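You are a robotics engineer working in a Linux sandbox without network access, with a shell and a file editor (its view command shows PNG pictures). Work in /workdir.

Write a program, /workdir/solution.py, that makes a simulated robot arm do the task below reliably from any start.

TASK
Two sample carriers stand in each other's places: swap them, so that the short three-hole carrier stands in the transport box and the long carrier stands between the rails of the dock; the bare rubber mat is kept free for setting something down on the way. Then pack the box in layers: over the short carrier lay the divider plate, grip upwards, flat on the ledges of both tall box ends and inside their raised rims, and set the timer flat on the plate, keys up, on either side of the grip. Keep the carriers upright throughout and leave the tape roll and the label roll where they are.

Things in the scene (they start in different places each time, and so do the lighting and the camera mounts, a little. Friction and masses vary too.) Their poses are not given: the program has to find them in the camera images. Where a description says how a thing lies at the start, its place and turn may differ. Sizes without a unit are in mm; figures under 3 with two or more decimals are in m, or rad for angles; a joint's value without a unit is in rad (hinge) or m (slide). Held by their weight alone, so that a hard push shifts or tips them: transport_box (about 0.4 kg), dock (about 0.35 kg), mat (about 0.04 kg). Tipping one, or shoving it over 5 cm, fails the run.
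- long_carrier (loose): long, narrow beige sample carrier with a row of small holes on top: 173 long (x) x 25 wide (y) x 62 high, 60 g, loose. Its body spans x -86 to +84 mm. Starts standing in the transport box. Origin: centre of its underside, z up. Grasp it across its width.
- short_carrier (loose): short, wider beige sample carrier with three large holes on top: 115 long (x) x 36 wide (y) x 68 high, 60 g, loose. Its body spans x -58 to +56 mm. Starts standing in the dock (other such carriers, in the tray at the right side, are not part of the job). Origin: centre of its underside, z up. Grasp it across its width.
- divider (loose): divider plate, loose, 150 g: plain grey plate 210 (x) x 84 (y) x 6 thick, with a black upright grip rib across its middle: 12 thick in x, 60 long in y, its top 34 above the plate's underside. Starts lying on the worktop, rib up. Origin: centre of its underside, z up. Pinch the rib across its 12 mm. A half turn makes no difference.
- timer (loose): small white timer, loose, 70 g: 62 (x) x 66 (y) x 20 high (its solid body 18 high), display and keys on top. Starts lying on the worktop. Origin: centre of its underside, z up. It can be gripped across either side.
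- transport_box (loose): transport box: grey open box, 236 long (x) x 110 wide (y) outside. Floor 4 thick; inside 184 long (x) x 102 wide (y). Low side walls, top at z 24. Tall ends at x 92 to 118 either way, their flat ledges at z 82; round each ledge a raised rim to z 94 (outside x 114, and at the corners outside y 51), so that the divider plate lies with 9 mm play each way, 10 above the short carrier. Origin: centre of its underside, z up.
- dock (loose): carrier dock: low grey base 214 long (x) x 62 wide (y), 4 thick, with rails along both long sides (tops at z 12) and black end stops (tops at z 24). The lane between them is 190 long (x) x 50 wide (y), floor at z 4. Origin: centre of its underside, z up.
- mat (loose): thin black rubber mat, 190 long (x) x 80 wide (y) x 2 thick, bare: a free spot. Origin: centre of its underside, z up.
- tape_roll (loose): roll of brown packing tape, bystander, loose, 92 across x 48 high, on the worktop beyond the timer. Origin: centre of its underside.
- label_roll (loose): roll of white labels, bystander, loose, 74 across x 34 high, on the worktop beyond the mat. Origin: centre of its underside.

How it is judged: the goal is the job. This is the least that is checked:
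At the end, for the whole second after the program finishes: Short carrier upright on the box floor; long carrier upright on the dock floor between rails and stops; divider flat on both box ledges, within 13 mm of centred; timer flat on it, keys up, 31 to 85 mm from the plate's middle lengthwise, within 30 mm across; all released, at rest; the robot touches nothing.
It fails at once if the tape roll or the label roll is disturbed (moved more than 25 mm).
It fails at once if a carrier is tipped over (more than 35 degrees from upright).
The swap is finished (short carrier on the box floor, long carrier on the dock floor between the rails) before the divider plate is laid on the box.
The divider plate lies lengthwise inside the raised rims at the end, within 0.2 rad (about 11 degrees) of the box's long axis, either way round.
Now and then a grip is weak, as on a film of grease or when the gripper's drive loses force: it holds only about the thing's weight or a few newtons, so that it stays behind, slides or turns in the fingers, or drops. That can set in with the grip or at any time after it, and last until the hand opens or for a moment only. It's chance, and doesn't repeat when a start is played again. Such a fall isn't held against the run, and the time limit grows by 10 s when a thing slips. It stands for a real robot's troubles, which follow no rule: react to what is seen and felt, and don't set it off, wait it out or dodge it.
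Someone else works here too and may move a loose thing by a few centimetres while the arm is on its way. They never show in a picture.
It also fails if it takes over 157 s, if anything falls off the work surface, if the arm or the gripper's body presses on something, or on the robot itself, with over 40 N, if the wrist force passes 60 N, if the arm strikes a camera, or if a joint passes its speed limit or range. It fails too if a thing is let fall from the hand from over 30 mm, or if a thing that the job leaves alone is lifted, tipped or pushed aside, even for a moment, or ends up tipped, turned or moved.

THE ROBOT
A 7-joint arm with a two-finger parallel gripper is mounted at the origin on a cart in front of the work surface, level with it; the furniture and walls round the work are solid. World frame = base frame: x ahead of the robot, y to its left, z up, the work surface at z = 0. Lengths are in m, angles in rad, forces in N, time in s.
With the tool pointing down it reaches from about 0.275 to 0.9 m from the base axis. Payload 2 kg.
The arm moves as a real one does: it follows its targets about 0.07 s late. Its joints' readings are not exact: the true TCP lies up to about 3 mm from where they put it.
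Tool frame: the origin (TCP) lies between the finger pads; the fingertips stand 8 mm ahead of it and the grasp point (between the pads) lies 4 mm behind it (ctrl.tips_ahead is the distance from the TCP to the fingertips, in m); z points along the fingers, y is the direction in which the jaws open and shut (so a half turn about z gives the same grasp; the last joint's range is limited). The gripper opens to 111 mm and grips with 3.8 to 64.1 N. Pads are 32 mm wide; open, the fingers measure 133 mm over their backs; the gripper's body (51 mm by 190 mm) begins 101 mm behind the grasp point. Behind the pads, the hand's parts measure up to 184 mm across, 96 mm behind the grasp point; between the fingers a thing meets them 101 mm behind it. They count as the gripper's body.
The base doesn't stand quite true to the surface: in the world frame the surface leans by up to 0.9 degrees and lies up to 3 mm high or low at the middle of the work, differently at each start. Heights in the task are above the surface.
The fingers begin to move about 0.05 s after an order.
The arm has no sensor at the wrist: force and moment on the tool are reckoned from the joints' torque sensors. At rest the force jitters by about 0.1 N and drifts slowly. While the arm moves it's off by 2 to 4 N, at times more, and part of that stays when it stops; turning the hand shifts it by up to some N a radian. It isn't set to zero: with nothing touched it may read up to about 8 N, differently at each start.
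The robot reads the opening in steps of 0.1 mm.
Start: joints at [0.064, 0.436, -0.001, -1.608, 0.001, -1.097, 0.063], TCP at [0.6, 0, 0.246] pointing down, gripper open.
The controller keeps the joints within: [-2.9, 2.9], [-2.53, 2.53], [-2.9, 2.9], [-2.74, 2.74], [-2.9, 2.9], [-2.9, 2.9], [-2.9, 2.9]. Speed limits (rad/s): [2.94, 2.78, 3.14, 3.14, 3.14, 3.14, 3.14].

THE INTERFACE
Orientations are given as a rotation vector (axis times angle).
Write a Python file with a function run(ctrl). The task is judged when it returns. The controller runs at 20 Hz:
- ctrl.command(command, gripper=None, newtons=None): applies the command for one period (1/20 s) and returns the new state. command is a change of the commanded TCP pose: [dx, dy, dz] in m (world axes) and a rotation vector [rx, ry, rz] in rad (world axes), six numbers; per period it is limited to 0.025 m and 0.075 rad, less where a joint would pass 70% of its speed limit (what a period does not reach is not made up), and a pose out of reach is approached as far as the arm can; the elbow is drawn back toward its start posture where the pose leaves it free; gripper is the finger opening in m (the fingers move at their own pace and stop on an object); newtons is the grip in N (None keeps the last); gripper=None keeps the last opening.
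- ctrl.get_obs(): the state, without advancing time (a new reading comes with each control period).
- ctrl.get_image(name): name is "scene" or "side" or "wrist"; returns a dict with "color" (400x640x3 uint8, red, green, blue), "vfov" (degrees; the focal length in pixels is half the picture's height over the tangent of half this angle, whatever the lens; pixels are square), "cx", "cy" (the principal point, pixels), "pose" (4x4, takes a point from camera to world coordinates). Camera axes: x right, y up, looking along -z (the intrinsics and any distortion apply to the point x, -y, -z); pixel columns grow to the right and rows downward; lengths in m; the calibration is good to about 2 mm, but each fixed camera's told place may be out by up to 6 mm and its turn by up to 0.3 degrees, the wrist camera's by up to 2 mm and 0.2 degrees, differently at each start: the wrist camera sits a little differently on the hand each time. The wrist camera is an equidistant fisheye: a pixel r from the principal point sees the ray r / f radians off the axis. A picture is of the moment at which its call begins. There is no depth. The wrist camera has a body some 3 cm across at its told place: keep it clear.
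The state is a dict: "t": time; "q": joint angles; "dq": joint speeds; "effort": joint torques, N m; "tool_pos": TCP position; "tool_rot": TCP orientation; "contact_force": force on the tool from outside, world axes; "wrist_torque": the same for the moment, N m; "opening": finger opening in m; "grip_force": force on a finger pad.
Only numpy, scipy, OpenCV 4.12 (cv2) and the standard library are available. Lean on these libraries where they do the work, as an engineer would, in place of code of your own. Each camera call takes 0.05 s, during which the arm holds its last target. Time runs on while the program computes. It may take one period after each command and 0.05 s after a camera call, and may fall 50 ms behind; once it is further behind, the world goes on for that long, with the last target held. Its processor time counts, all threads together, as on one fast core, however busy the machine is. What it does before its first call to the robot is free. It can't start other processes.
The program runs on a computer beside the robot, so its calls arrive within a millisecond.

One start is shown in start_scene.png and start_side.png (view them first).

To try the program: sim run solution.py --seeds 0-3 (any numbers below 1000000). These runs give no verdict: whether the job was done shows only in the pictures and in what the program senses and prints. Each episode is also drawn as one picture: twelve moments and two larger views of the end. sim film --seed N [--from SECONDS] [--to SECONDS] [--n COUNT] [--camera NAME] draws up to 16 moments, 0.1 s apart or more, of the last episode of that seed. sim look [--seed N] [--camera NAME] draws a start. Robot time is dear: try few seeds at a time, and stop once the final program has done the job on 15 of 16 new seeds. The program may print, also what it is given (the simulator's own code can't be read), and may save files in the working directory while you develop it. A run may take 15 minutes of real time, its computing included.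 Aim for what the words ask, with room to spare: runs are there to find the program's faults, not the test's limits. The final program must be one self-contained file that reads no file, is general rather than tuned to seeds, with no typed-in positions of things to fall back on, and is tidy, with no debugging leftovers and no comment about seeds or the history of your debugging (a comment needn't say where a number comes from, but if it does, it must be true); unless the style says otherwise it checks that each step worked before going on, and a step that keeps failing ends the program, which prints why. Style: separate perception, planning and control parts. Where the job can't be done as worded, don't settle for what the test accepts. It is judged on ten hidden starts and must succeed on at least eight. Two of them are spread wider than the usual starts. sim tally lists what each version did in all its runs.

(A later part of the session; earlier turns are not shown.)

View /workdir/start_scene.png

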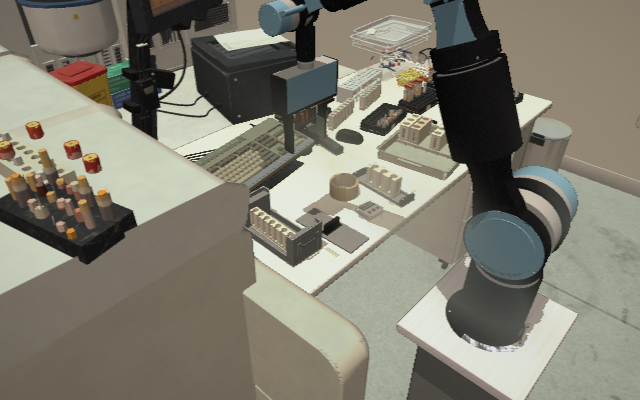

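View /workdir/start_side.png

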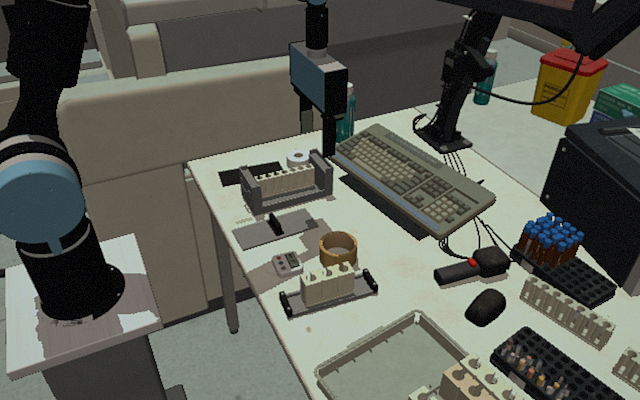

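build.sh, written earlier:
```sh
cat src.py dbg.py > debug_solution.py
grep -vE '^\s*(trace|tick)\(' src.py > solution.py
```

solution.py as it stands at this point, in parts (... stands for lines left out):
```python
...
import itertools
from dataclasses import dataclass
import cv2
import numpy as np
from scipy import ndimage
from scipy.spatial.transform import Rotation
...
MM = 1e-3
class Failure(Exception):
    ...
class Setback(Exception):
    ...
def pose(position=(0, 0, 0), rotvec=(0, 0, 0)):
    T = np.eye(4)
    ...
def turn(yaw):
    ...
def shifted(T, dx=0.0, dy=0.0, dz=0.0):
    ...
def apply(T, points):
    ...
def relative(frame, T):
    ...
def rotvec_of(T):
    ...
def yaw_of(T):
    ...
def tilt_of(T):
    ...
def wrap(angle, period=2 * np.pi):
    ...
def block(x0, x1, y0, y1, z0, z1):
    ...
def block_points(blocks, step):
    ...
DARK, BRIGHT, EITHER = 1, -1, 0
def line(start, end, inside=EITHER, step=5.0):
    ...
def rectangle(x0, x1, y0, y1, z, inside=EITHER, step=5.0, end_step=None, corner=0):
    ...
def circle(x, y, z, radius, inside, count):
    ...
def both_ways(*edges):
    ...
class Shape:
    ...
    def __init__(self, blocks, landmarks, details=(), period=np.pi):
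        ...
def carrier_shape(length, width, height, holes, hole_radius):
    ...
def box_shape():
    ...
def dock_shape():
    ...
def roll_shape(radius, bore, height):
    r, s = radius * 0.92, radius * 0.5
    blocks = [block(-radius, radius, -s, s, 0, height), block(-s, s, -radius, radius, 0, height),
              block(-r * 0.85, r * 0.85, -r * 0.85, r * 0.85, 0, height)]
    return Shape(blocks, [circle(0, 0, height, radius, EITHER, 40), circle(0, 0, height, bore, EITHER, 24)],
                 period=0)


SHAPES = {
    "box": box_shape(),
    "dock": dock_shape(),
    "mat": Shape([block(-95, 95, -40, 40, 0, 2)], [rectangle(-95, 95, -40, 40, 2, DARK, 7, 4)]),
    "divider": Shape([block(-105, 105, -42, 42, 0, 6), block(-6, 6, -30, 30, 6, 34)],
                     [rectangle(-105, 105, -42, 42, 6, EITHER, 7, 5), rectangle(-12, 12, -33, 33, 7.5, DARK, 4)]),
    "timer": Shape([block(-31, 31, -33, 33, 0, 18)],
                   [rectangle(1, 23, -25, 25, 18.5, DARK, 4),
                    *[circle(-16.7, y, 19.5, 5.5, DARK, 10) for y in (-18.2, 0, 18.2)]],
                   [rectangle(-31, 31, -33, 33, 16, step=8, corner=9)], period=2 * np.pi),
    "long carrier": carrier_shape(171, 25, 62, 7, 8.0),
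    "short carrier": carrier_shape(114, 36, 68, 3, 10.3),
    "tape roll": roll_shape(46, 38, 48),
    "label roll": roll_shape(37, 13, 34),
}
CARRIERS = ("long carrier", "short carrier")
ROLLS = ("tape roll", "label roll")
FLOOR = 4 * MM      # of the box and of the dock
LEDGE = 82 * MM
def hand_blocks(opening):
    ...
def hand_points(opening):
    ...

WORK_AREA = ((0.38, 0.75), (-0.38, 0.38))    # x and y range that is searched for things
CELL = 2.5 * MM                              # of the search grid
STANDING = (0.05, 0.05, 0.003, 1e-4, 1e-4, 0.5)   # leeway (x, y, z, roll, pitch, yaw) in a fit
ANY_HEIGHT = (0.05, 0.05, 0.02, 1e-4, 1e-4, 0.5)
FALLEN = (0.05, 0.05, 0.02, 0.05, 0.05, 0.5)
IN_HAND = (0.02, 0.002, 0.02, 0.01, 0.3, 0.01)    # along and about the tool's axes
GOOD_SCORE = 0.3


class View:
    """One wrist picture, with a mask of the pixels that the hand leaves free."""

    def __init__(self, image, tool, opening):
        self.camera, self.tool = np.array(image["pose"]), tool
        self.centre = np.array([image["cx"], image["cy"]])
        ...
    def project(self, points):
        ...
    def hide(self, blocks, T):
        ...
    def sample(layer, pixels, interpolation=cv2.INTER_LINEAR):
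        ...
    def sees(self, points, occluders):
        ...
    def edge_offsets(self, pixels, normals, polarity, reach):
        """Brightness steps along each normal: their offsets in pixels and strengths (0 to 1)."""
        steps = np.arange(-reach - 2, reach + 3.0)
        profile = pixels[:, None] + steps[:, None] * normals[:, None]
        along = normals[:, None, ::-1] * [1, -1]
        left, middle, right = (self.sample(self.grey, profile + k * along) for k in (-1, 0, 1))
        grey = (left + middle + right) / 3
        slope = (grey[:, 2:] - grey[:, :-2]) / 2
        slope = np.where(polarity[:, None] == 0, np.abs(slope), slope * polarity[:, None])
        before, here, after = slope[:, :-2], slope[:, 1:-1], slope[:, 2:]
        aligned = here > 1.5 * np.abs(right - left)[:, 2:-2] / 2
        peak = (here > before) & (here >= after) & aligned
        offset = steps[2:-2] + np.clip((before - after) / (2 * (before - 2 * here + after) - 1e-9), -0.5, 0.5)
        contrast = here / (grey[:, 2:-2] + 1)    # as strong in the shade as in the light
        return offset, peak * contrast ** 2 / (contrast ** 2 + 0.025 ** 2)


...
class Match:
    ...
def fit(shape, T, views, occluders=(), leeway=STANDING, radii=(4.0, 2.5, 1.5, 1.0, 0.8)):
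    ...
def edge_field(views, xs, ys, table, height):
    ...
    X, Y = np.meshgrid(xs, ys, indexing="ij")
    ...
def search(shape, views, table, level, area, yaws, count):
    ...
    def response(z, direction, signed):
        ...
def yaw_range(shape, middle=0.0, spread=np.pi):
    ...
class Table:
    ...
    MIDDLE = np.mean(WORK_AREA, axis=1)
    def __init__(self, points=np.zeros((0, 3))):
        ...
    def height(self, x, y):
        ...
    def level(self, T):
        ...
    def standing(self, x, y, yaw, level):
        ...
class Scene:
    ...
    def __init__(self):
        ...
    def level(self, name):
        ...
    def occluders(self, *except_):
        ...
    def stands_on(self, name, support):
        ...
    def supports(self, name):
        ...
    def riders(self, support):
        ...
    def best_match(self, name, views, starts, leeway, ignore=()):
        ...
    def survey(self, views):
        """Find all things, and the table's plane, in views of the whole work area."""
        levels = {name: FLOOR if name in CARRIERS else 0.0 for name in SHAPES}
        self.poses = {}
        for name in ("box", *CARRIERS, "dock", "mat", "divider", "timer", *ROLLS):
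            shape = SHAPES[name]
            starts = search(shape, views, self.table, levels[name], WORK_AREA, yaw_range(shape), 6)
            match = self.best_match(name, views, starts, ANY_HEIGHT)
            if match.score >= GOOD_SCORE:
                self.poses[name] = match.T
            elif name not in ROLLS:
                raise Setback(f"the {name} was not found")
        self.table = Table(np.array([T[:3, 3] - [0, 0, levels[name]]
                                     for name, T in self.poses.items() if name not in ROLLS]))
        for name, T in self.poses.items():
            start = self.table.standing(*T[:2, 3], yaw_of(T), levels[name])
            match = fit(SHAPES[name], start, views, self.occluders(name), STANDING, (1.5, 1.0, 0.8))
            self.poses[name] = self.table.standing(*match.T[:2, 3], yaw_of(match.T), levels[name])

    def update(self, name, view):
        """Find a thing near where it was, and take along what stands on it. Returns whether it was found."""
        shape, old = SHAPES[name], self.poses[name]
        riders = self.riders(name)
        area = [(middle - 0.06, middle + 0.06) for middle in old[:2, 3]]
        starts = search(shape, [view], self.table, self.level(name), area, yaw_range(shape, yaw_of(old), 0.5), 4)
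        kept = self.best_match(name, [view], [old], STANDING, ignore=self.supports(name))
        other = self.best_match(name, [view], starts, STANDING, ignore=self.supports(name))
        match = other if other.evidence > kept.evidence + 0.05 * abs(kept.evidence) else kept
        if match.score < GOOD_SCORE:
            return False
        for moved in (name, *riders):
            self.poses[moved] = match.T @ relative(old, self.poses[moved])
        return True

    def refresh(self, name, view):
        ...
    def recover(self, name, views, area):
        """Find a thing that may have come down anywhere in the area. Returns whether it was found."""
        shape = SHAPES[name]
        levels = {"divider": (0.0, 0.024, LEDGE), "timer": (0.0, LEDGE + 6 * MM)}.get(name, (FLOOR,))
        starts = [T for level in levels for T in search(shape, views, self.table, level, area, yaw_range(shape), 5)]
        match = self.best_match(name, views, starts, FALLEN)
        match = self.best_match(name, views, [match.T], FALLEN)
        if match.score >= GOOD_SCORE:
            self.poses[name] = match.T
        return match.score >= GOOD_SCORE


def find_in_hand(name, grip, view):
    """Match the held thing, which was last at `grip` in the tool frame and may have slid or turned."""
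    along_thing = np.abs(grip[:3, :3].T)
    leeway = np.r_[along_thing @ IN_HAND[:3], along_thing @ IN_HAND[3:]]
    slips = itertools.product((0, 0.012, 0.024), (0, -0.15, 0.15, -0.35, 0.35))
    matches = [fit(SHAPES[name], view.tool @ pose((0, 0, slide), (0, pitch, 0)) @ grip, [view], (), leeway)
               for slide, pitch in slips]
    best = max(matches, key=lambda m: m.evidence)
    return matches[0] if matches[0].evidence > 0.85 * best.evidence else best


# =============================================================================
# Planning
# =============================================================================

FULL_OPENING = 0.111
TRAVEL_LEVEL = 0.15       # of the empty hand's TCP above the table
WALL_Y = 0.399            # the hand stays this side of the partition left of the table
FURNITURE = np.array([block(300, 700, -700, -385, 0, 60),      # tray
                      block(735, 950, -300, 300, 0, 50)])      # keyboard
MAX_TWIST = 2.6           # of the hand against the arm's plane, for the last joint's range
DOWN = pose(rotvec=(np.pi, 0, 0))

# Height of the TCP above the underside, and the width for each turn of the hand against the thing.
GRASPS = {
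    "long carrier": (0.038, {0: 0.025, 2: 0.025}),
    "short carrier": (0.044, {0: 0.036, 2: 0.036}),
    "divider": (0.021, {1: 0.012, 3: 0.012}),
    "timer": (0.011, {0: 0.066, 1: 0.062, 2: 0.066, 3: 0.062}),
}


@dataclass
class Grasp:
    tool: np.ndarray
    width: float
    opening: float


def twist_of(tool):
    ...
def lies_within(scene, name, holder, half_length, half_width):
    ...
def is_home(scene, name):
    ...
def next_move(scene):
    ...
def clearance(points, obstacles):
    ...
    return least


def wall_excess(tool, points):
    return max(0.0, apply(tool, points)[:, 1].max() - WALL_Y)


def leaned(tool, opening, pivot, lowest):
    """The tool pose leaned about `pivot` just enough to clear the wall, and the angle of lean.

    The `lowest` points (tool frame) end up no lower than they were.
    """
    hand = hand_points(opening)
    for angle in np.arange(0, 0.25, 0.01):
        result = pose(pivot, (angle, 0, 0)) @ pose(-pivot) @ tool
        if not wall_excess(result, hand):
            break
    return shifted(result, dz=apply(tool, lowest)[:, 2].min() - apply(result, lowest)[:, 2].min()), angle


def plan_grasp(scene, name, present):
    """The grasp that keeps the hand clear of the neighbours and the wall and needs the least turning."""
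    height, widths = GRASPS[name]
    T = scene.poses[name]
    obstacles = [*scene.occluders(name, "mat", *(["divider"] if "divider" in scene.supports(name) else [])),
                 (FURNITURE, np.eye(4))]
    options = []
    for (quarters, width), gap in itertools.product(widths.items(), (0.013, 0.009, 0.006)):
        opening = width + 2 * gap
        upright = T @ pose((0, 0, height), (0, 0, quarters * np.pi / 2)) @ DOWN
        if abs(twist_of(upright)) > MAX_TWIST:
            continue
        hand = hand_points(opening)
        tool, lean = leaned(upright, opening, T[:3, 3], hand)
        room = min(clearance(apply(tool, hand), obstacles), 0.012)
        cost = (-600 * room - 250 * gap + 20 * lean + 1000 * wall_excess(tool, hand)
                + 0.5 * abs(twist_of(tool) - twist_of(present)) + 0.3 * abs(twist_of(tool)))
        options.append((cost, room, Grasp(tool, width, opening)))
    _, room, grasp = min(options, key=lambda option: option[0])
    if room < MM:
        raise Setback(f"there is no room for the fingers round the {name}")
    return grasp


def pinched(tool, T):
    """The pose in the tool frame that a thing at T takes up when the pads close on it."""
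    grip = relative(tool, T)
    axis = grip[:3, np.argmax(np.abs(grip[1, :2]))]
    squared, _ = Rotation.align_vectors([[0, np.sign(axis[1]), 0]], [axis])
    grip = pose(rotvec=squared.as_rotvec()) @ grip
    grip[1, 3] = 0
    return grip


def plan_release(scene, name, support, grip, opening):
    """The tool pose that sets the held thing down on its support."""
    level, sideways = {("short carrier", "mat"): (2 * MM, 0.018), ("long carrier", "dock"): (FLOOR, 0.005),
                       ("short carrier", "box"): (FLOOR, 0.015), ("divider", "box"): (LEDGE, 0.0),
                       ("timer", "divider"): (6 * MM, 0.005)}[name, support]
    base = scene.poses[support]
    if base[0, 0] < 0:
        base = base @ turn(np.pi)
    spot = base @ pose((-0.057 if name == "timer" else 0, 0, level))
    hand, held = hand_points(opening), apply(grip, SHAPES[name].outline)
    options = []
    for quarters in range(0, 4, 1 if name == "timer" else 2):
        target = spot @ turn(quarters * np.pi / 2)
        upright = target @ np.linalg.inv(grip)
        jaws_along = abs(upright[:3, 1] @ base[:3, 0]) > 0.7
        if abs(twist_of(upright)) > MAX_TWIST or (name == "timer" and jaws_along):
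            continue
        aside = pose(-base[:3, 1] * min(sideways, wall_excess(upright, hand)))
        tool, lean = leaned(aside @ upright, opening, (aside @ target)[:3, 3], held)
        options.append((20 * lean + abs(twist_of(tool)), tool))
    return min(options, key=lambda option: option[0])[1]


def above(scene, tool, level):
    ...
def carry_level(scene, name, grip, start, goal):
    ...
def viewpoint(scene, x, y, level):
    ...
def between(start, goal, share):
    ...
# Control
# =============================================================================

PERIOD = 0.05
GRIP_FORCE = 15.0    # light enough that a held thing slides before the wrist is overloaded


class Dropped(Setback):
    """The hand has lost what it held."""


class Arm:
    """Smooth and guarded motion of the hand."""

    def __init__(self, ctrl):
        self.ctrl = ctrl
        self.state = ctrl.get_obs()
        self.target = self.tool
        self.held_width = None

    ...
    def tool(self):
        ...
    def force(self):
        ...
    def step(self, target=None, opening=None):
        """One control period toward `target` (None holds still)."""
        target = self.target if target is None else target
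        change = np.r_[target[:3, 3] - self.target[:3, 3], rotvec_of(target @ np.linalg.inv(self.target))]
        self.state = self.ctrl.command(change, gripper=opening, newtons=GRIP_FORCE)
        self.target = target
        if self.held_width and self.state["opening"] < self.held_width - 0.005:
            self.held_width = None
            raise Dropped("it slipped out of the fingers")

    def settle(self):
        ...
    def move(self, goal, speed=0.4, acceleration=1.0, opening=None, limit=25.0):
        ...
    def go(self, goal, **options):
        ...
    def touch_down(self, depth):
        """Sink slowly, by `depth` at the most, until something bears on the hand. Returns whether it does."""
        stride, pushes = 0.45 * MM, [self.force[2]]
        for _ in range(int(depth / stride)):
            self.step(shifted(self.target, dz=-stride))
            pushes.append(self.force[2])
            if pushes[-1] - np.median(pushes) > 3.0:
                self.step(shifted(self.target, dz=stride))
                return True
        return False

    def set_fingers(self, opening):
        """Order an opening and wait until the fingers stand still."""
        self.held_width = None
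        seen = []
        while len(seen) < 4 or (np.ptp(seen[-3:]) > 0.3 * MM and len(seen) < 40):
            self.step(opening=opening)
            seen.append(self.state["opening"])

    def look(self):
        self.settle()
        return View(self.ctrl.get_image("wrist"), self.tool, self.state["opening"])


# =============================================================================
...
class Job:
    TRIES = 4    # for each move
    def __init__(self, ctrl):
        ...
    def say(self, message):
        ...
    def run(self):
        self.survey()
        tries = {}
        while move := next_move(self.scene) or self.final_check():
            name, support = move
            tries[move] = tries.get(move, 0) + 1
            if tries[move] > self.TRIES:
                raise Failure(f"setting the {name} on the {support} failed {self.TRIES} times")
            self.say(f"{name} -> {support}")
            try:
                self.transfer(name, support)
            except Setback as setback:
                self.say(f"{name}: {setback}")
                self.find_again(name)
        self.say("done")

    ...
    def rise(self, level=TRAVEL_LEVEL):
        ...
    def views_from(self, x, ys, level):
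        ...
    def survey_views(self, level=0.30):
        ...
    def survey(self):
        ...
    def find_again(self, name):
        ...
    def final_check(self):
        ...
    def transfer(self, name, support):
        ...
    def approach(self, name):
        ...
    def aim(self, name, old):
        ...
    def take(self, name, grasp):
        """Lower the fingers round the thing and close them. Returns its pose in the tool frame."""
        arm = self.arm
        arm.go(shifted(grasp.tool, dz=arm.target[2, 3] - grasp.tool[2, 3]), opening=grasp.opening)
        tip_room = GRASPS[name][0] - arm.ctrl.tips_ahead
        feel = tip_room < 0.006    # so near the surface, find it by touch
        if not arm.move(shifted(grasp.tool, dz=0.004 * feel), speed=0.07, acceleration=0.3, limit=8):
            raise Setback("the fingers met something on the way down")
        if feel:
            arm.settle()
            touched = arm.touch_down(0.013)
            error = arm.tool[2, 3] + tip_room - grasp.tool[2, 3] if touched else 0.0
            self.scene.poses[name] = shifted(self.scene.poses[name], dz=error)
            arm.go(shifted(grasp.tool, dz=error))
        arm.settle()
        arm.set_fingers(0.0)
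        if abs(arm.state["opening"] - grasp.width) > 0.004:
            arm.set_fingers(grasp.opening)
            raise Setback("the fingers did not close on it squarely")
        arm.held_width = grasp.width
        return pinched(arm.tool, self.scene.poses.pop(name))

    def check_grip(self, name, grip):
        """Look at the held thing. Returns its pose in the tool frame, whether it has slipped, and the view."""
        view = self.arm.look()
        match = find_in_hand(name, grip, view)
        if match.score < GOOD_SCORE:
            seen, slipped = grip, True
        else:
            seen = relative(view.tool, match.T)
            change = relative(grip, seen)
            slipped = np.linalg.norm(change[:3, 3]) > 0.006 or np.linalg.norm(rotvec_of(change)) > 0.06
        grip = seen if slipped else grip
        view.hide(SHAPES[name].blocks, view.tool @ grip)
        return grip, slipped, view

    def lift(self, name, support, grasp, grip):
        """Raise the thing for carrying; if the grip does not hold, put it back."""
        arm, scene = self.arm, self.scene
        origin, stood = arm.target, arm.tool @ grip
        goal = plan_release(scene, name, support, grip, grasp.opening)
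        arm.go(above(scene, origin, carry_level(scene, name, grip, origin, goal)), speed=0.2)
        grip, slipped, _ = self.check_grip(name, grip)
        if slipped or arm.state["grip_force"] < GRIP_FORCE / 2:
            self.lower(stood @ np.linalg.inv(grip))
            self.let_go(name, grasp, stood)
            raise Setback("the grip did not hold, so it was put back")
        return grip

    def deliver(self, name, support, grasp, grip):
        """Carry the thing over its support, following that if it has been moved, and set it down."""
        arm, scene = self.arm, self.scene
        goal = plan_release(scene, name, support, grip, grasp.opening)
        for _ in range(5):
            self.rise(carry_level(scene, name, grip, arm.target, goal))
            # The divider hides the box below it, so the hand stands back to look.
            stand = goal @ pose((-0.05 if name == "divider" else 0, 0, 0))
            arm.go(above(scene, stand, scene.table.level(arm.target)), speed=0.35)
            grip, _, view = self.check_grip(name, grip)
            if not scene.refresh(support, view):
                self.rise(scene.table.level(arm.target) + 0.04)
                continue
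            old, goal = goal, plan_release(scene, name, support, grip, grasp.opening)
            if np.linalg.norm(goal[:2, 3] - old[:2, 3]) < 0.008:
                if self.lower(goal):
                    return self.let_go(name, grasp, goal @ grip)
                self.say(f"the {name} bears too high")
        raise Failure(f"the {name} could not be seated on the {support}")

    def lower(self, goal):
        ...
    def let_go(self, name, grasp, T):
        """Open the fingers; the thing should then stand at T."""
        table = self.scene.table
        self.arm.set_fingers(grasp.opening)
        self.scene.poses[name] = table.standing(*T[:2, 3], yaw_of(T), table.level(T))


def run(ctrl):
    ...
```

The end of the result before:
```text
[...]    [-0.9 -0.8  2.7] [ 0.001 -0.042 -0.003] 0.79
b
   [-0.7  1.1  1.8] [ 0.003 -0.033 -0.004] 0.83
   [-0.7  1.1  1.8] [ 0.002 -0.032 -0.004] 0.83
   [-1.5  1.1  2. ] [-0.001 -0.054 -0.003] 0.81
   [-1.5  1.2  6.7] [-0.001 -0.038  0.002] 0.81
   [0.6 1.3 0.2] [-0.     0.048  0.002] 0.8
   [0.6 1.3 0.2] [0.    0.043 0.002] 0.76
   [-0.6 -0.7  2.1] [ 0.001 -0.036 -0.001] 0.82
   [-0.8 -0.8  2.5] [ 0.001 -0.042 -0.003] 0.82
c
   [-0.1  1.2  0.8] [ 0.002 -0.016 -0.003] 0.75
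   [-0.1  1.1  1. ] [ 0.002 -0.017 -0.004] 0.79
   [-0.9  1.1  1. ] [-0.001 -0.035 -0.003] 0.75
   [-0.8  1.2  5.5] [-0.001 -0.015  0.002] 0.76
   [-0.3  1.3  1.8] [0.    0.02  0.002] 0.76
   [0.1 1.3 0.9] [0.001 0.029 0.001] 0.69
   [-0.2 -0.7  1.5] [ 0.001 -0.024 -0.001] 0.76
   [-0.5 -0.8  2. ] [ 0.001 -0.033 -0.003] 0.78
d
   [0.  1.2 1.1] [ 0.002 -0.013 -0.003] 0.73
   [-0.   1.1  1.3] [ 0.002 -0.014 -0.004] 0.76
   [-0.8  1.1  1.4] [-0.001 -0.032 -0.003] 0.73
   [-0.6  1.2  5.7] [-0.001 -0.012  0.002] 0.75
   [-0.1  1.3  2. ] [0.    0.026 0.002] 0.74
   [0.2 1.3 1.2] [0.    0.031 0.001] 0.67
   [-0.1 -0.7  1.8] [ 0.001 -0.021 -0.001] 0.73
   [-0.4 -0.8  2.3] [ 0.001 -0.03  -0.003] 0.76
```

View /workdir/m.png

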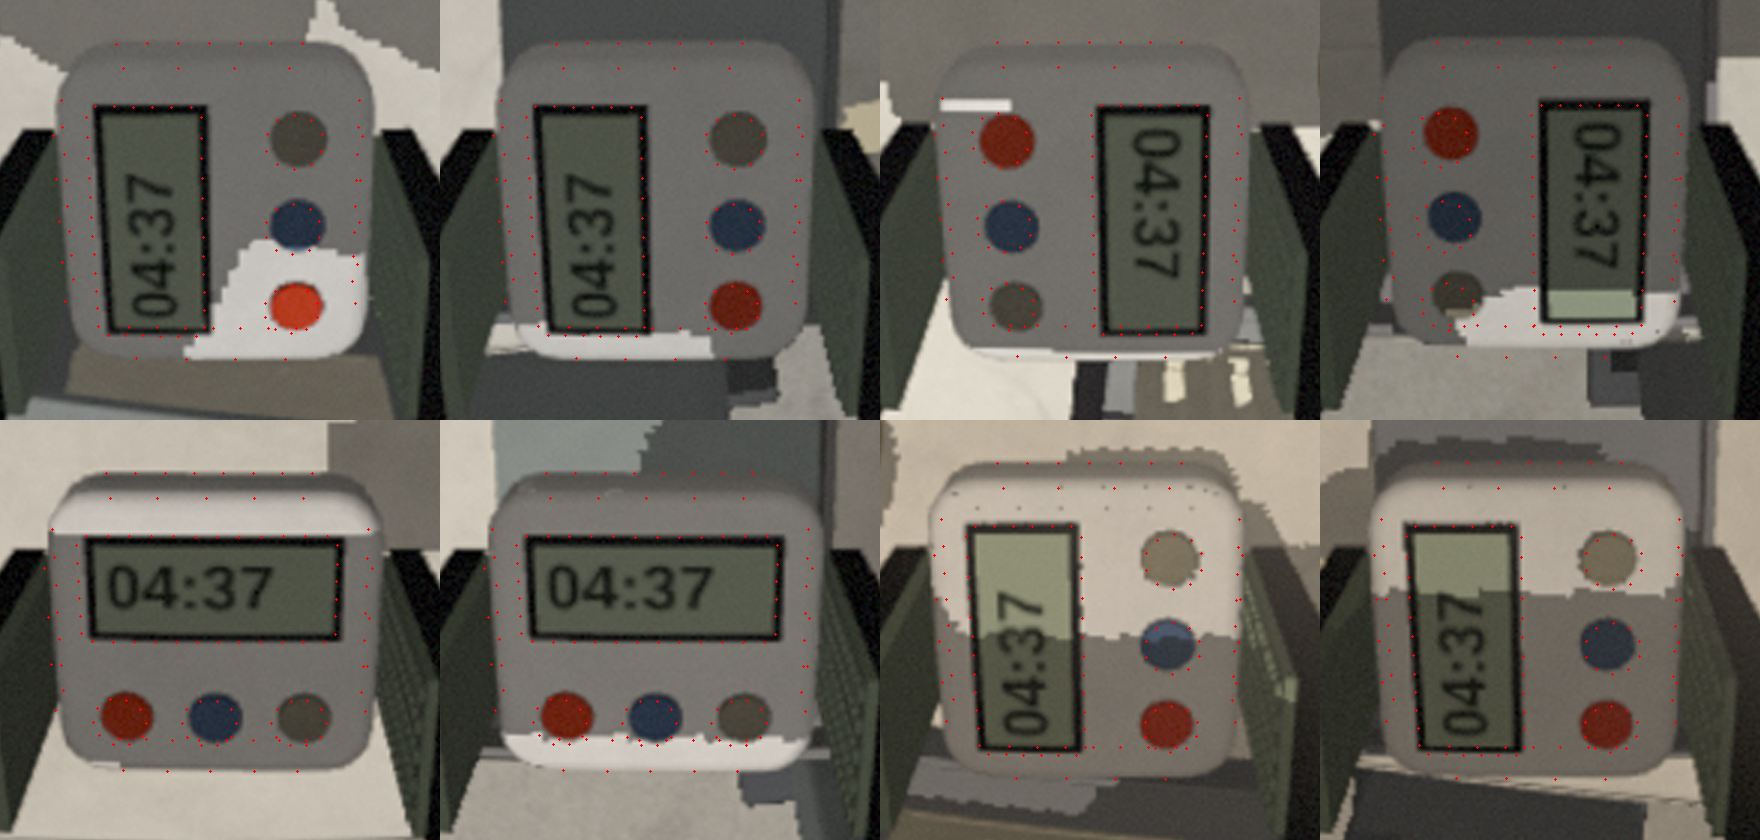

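```bash
cd /workdir; cat > ed.py <<'E'
s=open('src.py').read()
def rep(a,b):
    global s
    assert s.count(a)==1,a
    s=s.replace(a,b)
def span(a,b,new):
    global s
    i=s.index(a);j=s.index(b,i);s=s[:i]+new+s[j:]
def save(): open('src.py','w').write(s)
E
python3 - <<'E'
exec(open('ed.py').read())
span('''                   [rectangle(1, 23''','''    "long carrier": carrier''','''                   [rectangle(1, 23, -25, 25, 19, DARK, 4),
                    *[circle(-16.5, y, 20, 5.5, DARK, 10) for y in (-18, 0, 18)]],
                   [rectangle(-31, 31, -33, 33, 2, step=6, corner=9),
                    rectangle(-30, 30, -32, 32, 17, step=10, corner=9)], period=2 * np.pi),
''')
rep("+ 0.025 ** 2)","+ 0.02 ** 2)")
rep("GOOD_SCORE = 0.3\n","GOOD_SCORE = 0.3\nGOOD_SCORE_IN_HAND = 0.22    # a held thing is mostly in the hand's shade\n")
rep('''        if match.score < GOOD_SCORE:
            seen, slipped''','''        if match.score < GOOD_SCORE_IN_HAND:
            seen, slipped''')
rep("rotvec_of(change)) > 0.06","rotvec_of(change)) > 0.08")
rep('.get(name, (FLOOR,))','.get(name, (FLOOR, 0.018))')
span("def leaned(","def plan_grasp",'''def leaned(tool, opening, pivot, lowest, dip=0.0):
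    """The tool pose leaned about `pivot` just enough to clear the wall, and the angle of lean.

    The `lowest` points (tool frame) end up no more than `dip` lower than they were.
    """
    hand = hand_points(opening)
    for angle in np.arange(0, MAX_LEAN, 0.01):
        result = pose(pivot, (angle, 0, 0)) @ pose(-pivot) @ tool
        if not wall_excess(result, hand):
            break
    sunk = apply(tool, lowest)[:, 2].min() - apply(result, lowest)[:, 2].min()
    return shifted(result, dz=max(sunk - dip, 0.0)), angle


''')
rep("DOWN = pose(","MAX_LEAN = 0.36           # of the hand away from the wall\nDOWN = pose(")
rep("leaned(upright, opening, T[:3, 3], hand)","leaned(upright, opening, T[:3, 3], hand, dip=max(height - 0.028, 0.0))")
rep('''+ 0.5 * abs(twist_of(tool) - twist_of(present)) + 0.3 * abs(twist_of(tool)))
        options.append((cost, room, Grasp(tool, width, opening)))''','''+ 0.3 * abs(twist_of(tool) - twist_of(present)) + 0.6 * abs(twist_of(tool)))
        options.append((cost, room, Grasp(tool, width, opening, lean)))''')
rep("    opening: float\n","    opening: float\n    lean: float\n")
span("def pinched(","def plan_release",'''def pinched(name, tool, T, spare):
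    """The pose in the tool frame that a thing at T takes up when the pads close on it.

    The pads square it up, unless it jams askew and holds them `spare` wider than its width.
    """
    grip, height = relative(tool, T), GRASPS[name][0]
    axis = grip[:3, np.argmax(np.abs(grip[1, :2]))]
    squaring = Rotation.align_vectors([[0, np.sign(axis[1]), 0]], [axis])[0].as_rotvec()
    askew = max(spare - 0.3 * MM, 0.0) / (SHAPES[name].height - height)
    grip = pose(rotvec=squaring * max(1 - askew / (np.linalg.norm(squaring) + 1e-9), 0.0)) @ grip
    return shifted(grip, dy=-apply(grip, np.array([0, 0, height]))[1])


''')
rep("def plan_release(scene, name, support, grip, opening):","def plan_release(scene, name, support, grip, opening, present):")
rep('("long carrier", "dock"): (FLOOR, 0.005)','("long carrier", "dock"): (FLOOR, 0.006)')
rep("options.append((20 * lean + abs(twist_of(tool)), tool))","options.append((20 * lean + abs(twist_of(tool) - twist_of(present)), tool))")
s=s.replace("plan_release(scene, name, support, grip, grasp.opening)","plan_release(scene, name, support, grip, grasp.opening, arm.target)")
rep('''                self.step(shifted(self.target, dz=stride))
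                return True
        return False
''','''                level = self.tool[2, 3]
                self.step(shifted(self.target, dz=level + 0.7 * MM - self.target[2, 3]))
                return level
        return None
''')
rep("until something bears on the hand. Returns whether it does.\"\"\"","until something bears on the hand, and ease off.\n\n        Returns the TCP's height at the touch, or None if nothing was felt.\n        \"\"\"")
rep('''touched = arm.touch_down(0.013)
            error = arm.tool[2, 3] + tip_room - grasp.tool[2, 3] if touched else 0.0''','''touch = arm.touch_down(0.013)
            error = 0.0 if touch is None else touch + tip_room - grasp.tool[2, 3]''')
span('''        if abs(arm.state["opening"] - grasp.width)''','''    def check_grip''','''        spare = arm.state["opening"] - grasp.width
        if not -0.004 < spare < 0.004 + 0.035 * grasp.lean:
            arm.set_fingers(grasp.opening)
            raise Setback("the fingers did not close on it squarely")
        arm.held_width = grasp.width
        return pinched(name, arm.tool, self.scene.poses.pop(name), spare)

''')
rep('''    def look(self):''','''    def release(self, opening):
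        """Part the fingers gradually, so that a thing held aslant rights itself between them."""
        self.held_width = None
        for wider in np.linspace(self.state["opening"], opening, 8):
            self.step(opening=wider)
        self.set_fingers(opening)

    def look(self):''')
rep('''        self.held_width = None
        seen = []''','''        seen = []''')
rep("self.arm.set_fingers(grasp.opening)\n        self.scene","self.arm.release(grasp.opening)\n        self.scene")
rep('''        arm.go(above(scene, origin, carry_level(scene, name, grip, origin, goal)), speed=0.2)
        grip, slipped, _ = self.check_grip(name, grip)
        if slipped or''','''        free = arm.move(above(scene, origin, carry_level(scene, name, grip, origin, goal)), speed=0.2)
        grip, slipped, _ = self.check_grip(name, grip)
        if slipped or not free or''')
rep('''            arm.go(above(scene, stand, scene.table.level(arm.target)), speed=0.35)
            grip, _, view = self.check_grip(name, grip)
            if not scene.refresh(support, view):''','''            free = arm.move(above(scene, stand, scene.table.level(arm.target)), speed=0.35)
            grip, _, view = self.check_grip(name, grip)
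            if not free or not scene.refresh(support, view):''')
rep('''                self.say(f"{name}: {setback}")
''','''                self.say(f"{name}: {setback}")
                if self.arm.held_width:
                    raise Failure(f"the {name} is still in the hand and cannot be set down") from None
''')
rep('''class Dropped(Setback):
    """The hand has lost what it held."""


''','')
rep("raise Dropped(","raise Setback(")
save()
E
cat > summ.py <<'E'
import sys,re
lo={}
for l in open(sys.argv[1] if len(sys.argv)>1 else 'out.txt'):
    l=l.rstrip()
    m=re.match(r'\s+([\d.]+) (survey|update|hand|recover) (.*?) v.* s=([\d.]+) e=\S+ ?(?:d=\[(.*?)\] r=\[(.*?)\])?',l)
    if m:
        k=m[2]+' '+m[3];lo[k]=min(lo.get(k,9),float(m[4]))
        big=m[5] and (max(abs(float(x)) for x in m[5].split())>4.6 or max(abs(float(x)) for x in m[6].split())>0.04)
        if big or float(m[4])<0.36 or m[2]=='recover':print(l[:150])
    elif ' down ' in l and 'F [' in l:
        if abs(float(l.split('[')[1].split(']')[0].split()[2]))>3.5:print(l)
    elif '->' in l or 'printed' in l: pass
    else: print(l.replace('(forces smoothed over 0.04 s; joint_speed as a share of its limit)',''))
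print(lo)
E
sh build.sh; sim run debug_solution.py --seeds 4-11 > out.txt; python3 summ.py
```

```text
seed 4: ran (75.68 s, 1.77 s of it while the program computed)
  peaks : {'wrist_N': 19.55, 'joint_speed': 0.41}
       16.8 hand short carrier v7 [0.558 0.308 0.115] -0.14 s=0.52 e=24 d=[ 0.6 -1.  -5.8] r=[ 0.002 -0.009  0.002]
       19.2 down thing [0.7 0.1 4.8] F [-5.5  0.3 12. ]
    [ 74.3 s] done
      END long carrier [ 0.  -0.6  2.6] 0.005
      END short carrier [-0.1 -0.2  4. ] 0.004
      END divider [-1.3  0.8 78.9] 0.003
      END timer [-56.9  -0.8   6.1] 0.001
      LOG logs/19141_1785.pkl
seed 5: ran (99.32 s, 2.22 s of it while the program computed)
  peaks : {'wrist_N': 14.98, 'joint_speed': 0.4}
    [ 52.0 s] divider: it slipped out of the fingers
       56.9 recover divider v21 [ 0.594 -0.179 -0.004] -0.21 s=0.85 e=180
    [ 77.5 s] timer: it slipped out of the fingers
       81.3 recover timer v30 [0.63  0.298 0.003] -2.57 s=0.85 e=102
       83.9 update timer v33 [0.632 0.298 0.003] -2.58 s=0.80 e=53 d=[-0.8  1.1 -0.5] r=[0.017 0.05  0.   ]
    [ 98.0 s] done
      END long carrier [-0.5 -1.8  3.1] 0.002
      END short carrier [ 0.2 -0.9  3.5] -0.002
      END divider [ 0.6 -0.4 79.5] 0.001
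      END timer [-57.2  -2.2   7.9] -0.003
      LOG logs/19181_1788.pkl
seed 6: ran (76.49 s, 1.79 s of it while the program computed)
  peaks : {'wrist_N': 17.67, 'joint_speed': 0.37}
       69.2 hand timer v27 [ 0.495 -0.289  0.143] -0.02 s=0.70 e=44 d=[ 1.9 -1.5  2.2] r=[ 0.    -0.048 -0.   ]
    [ 75.1 s] done
      END long carrier [ 0.1 -1.4  2.7] 0.005
      END short carrier [ 0.5 -0.3  4.4] 0.002
      END divider [ 0.4 -0.2 78.7] 0.001
      END timer [-56.5  -1.    6.5] -0.003
      LOG logs/19137_1790.pkl
seed 7: ran (102.27 s, 2.07 s of it while the program computed)
  peaks : {'wrist_N': 20.91, 'joint_speed': 0.42}
    [ 73.6 s] timer: the hand ran into something
       79.3 recover timer v28 [0.418 0.139 0.002] 0.14 s=0.82 e=97
    [100.9 s] done
      END long carrier [ 0.2 -0.8  2.8] 0.004
      END short carrier [0.3 0.3 3.8] -0.0
      END divider [-0.1  0.9 78.9] 0.001
      END timer [-56.2  -0.3   7. ] 1.567
      LOG logs/19176_1789.pkl
seed 8: ran (78.9 s, 2.0 s of it while the program computed)
  peaks : {'wrist_N': 17.26, 'joint_speed': 0.39}; upsets: ['divider was moved 16 mm at 45.7 s']
       18.9 down thing [ 0.4 -0.  -7.1] F [1.5 0.7 4. ]
       47.2 update divider v19 [0.491 0.284 0.001] 0.17 s=0.83 e=92 d=[12.5 12.8 -0.2] r=[-0.     0.    -0.001]
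    [ 77.5 s] done
      END long carrier [ 0.4 -0.6  2.8] 0.002
      END short carrier [0.6 0.2 3.2] -0.002
      END divider [ 0.3 -0.1 81.8] -0.001
      END timer [-56.5   0.2   5.5] -0.003
      LOG logs/19271_1828.pkl
seed 9: ran (79.08 s, 2.17 s of it while the program computed)
  peaks : {'wrist_N': 15.17, 'joint_speed': 0.37}; upsets: ['divider was moved 22 mm at 49.5 s']
    [ 24.0 s] long carrier: it slipped out of the fingers
       26.6 recover long carrier v11 [0.58  0.002 0.004] 0.13 s=0.72 e=156
       51.2 update divider v23 [ 0.464 -0.236  0.002] 0.22 s=0.80 e=88 d=[-25.4  -7.8   2.2] r=[ 0. -0.  0.]
       58.3 hand divider v27 [0.574 0.031 0.115] 0.10 s=0.74 e=62 d=[-2.  -0.4 -2.9] r=[-0.046  0.001  0.   ]
       72.8 update box v32 [ 0.582 -0.017  0.002] 0.10 s=0.53 e=51 d=[ 4.9 -0.1  1. ] r=[-0.     0.     0.003]
    [ 77.7 s] done
      END long carrier [ 0.1 -1.7  2.3] 0.005
      END short carrier [ 0.3 -0.5  4.3] -0.001
      END divider [-2.5 -0.1 81.4] 0.001
      END timer [-56.6  -1.4   5.1] -1.564
      LOG logs/19282_1836.pkl
seed 10: ran (75.04 s, 1.89 s of it while the program computed)
  peaks : {'wrist_N': 14.18, 'joint_speed': 0.38}
       17.1 down thing [ 0.1 -0.1 -7. ] F [0.8 4.  5.1]
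       40.9 down thing [ 0.2 -0.   4. ] F [-1.7  6.1 17.3]
    [ 73.7 s] done
      END long carrier [0.7 0.6 3.1] 0.003
      END short carrier [-0.5  1.3  4.4] 0.002
      END divider [-0.1  0.4 79.1] 0.001
      END timer [-57.5  -1.3   7.3] -0.004
      LOG logs/19291_1858.pkl
seed 11: ran (78.38 s, 1.93 s of it while the program computed)
  peaks : {'wrist_N': 17.45, 'joint_speed': 0.39}
    [ 77.0 s] done
      END long carrier [ 0.4 -7.5  3.2] 0.001
      END short carrier [ 0.1 -1.7  4.6] 0.005
      END divider [-1.6  1.2 80.5] -0.002
      END timer [-56.6  -2.1   5.8] 0.003
      LOG logs/19301_1867.pkl
seed 4 drawn, picture: /workdir/pics/film_30_4.png
seed 5 drawn, picture: /workdir/pics/film_30_5.png
seed 6 drawn, picture: /workdir/pics/film_30_6.png
seed 7 drawn, picture: /workdir/pics/film_30_7.png
seed 8 drawn, picture: /workdir/pics/film_30_8.png
seed 9 drawn, picture: /workdir/pics/film_30_9.png
seed 10 drawn, picture: /workdir/pics/film_30_10.png
seed 11 drawn, picture: /workdir/pics/film_30_11.png
8 run
{'survey box': 0.55, 'survey long carrier': 0.58, 'survey short carrier': 0.45, 'survey dock': 0.53, 'survey mat': 0.84, 'survey divider': 0.73, 'survey timer': 0.69, 'survey tape roll': 0.69, 'survey label roll': 0.53, 'update dock': 0.53, 'update short carrier': 0.47, 'hand short carrier': 0.47, 'update mat': 0.72, 'update box': 0.38, 'update long carrier': 0.54, 'hand long carrier': 0.5, 'update divider': 0.56, 'hand divider': 0.66, 'update timer': 0.69, 'hand timer': 0.69, 'recover divider': 0.85, 'recover timer': 0.82, 'recover long carrier': 0.72}
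```

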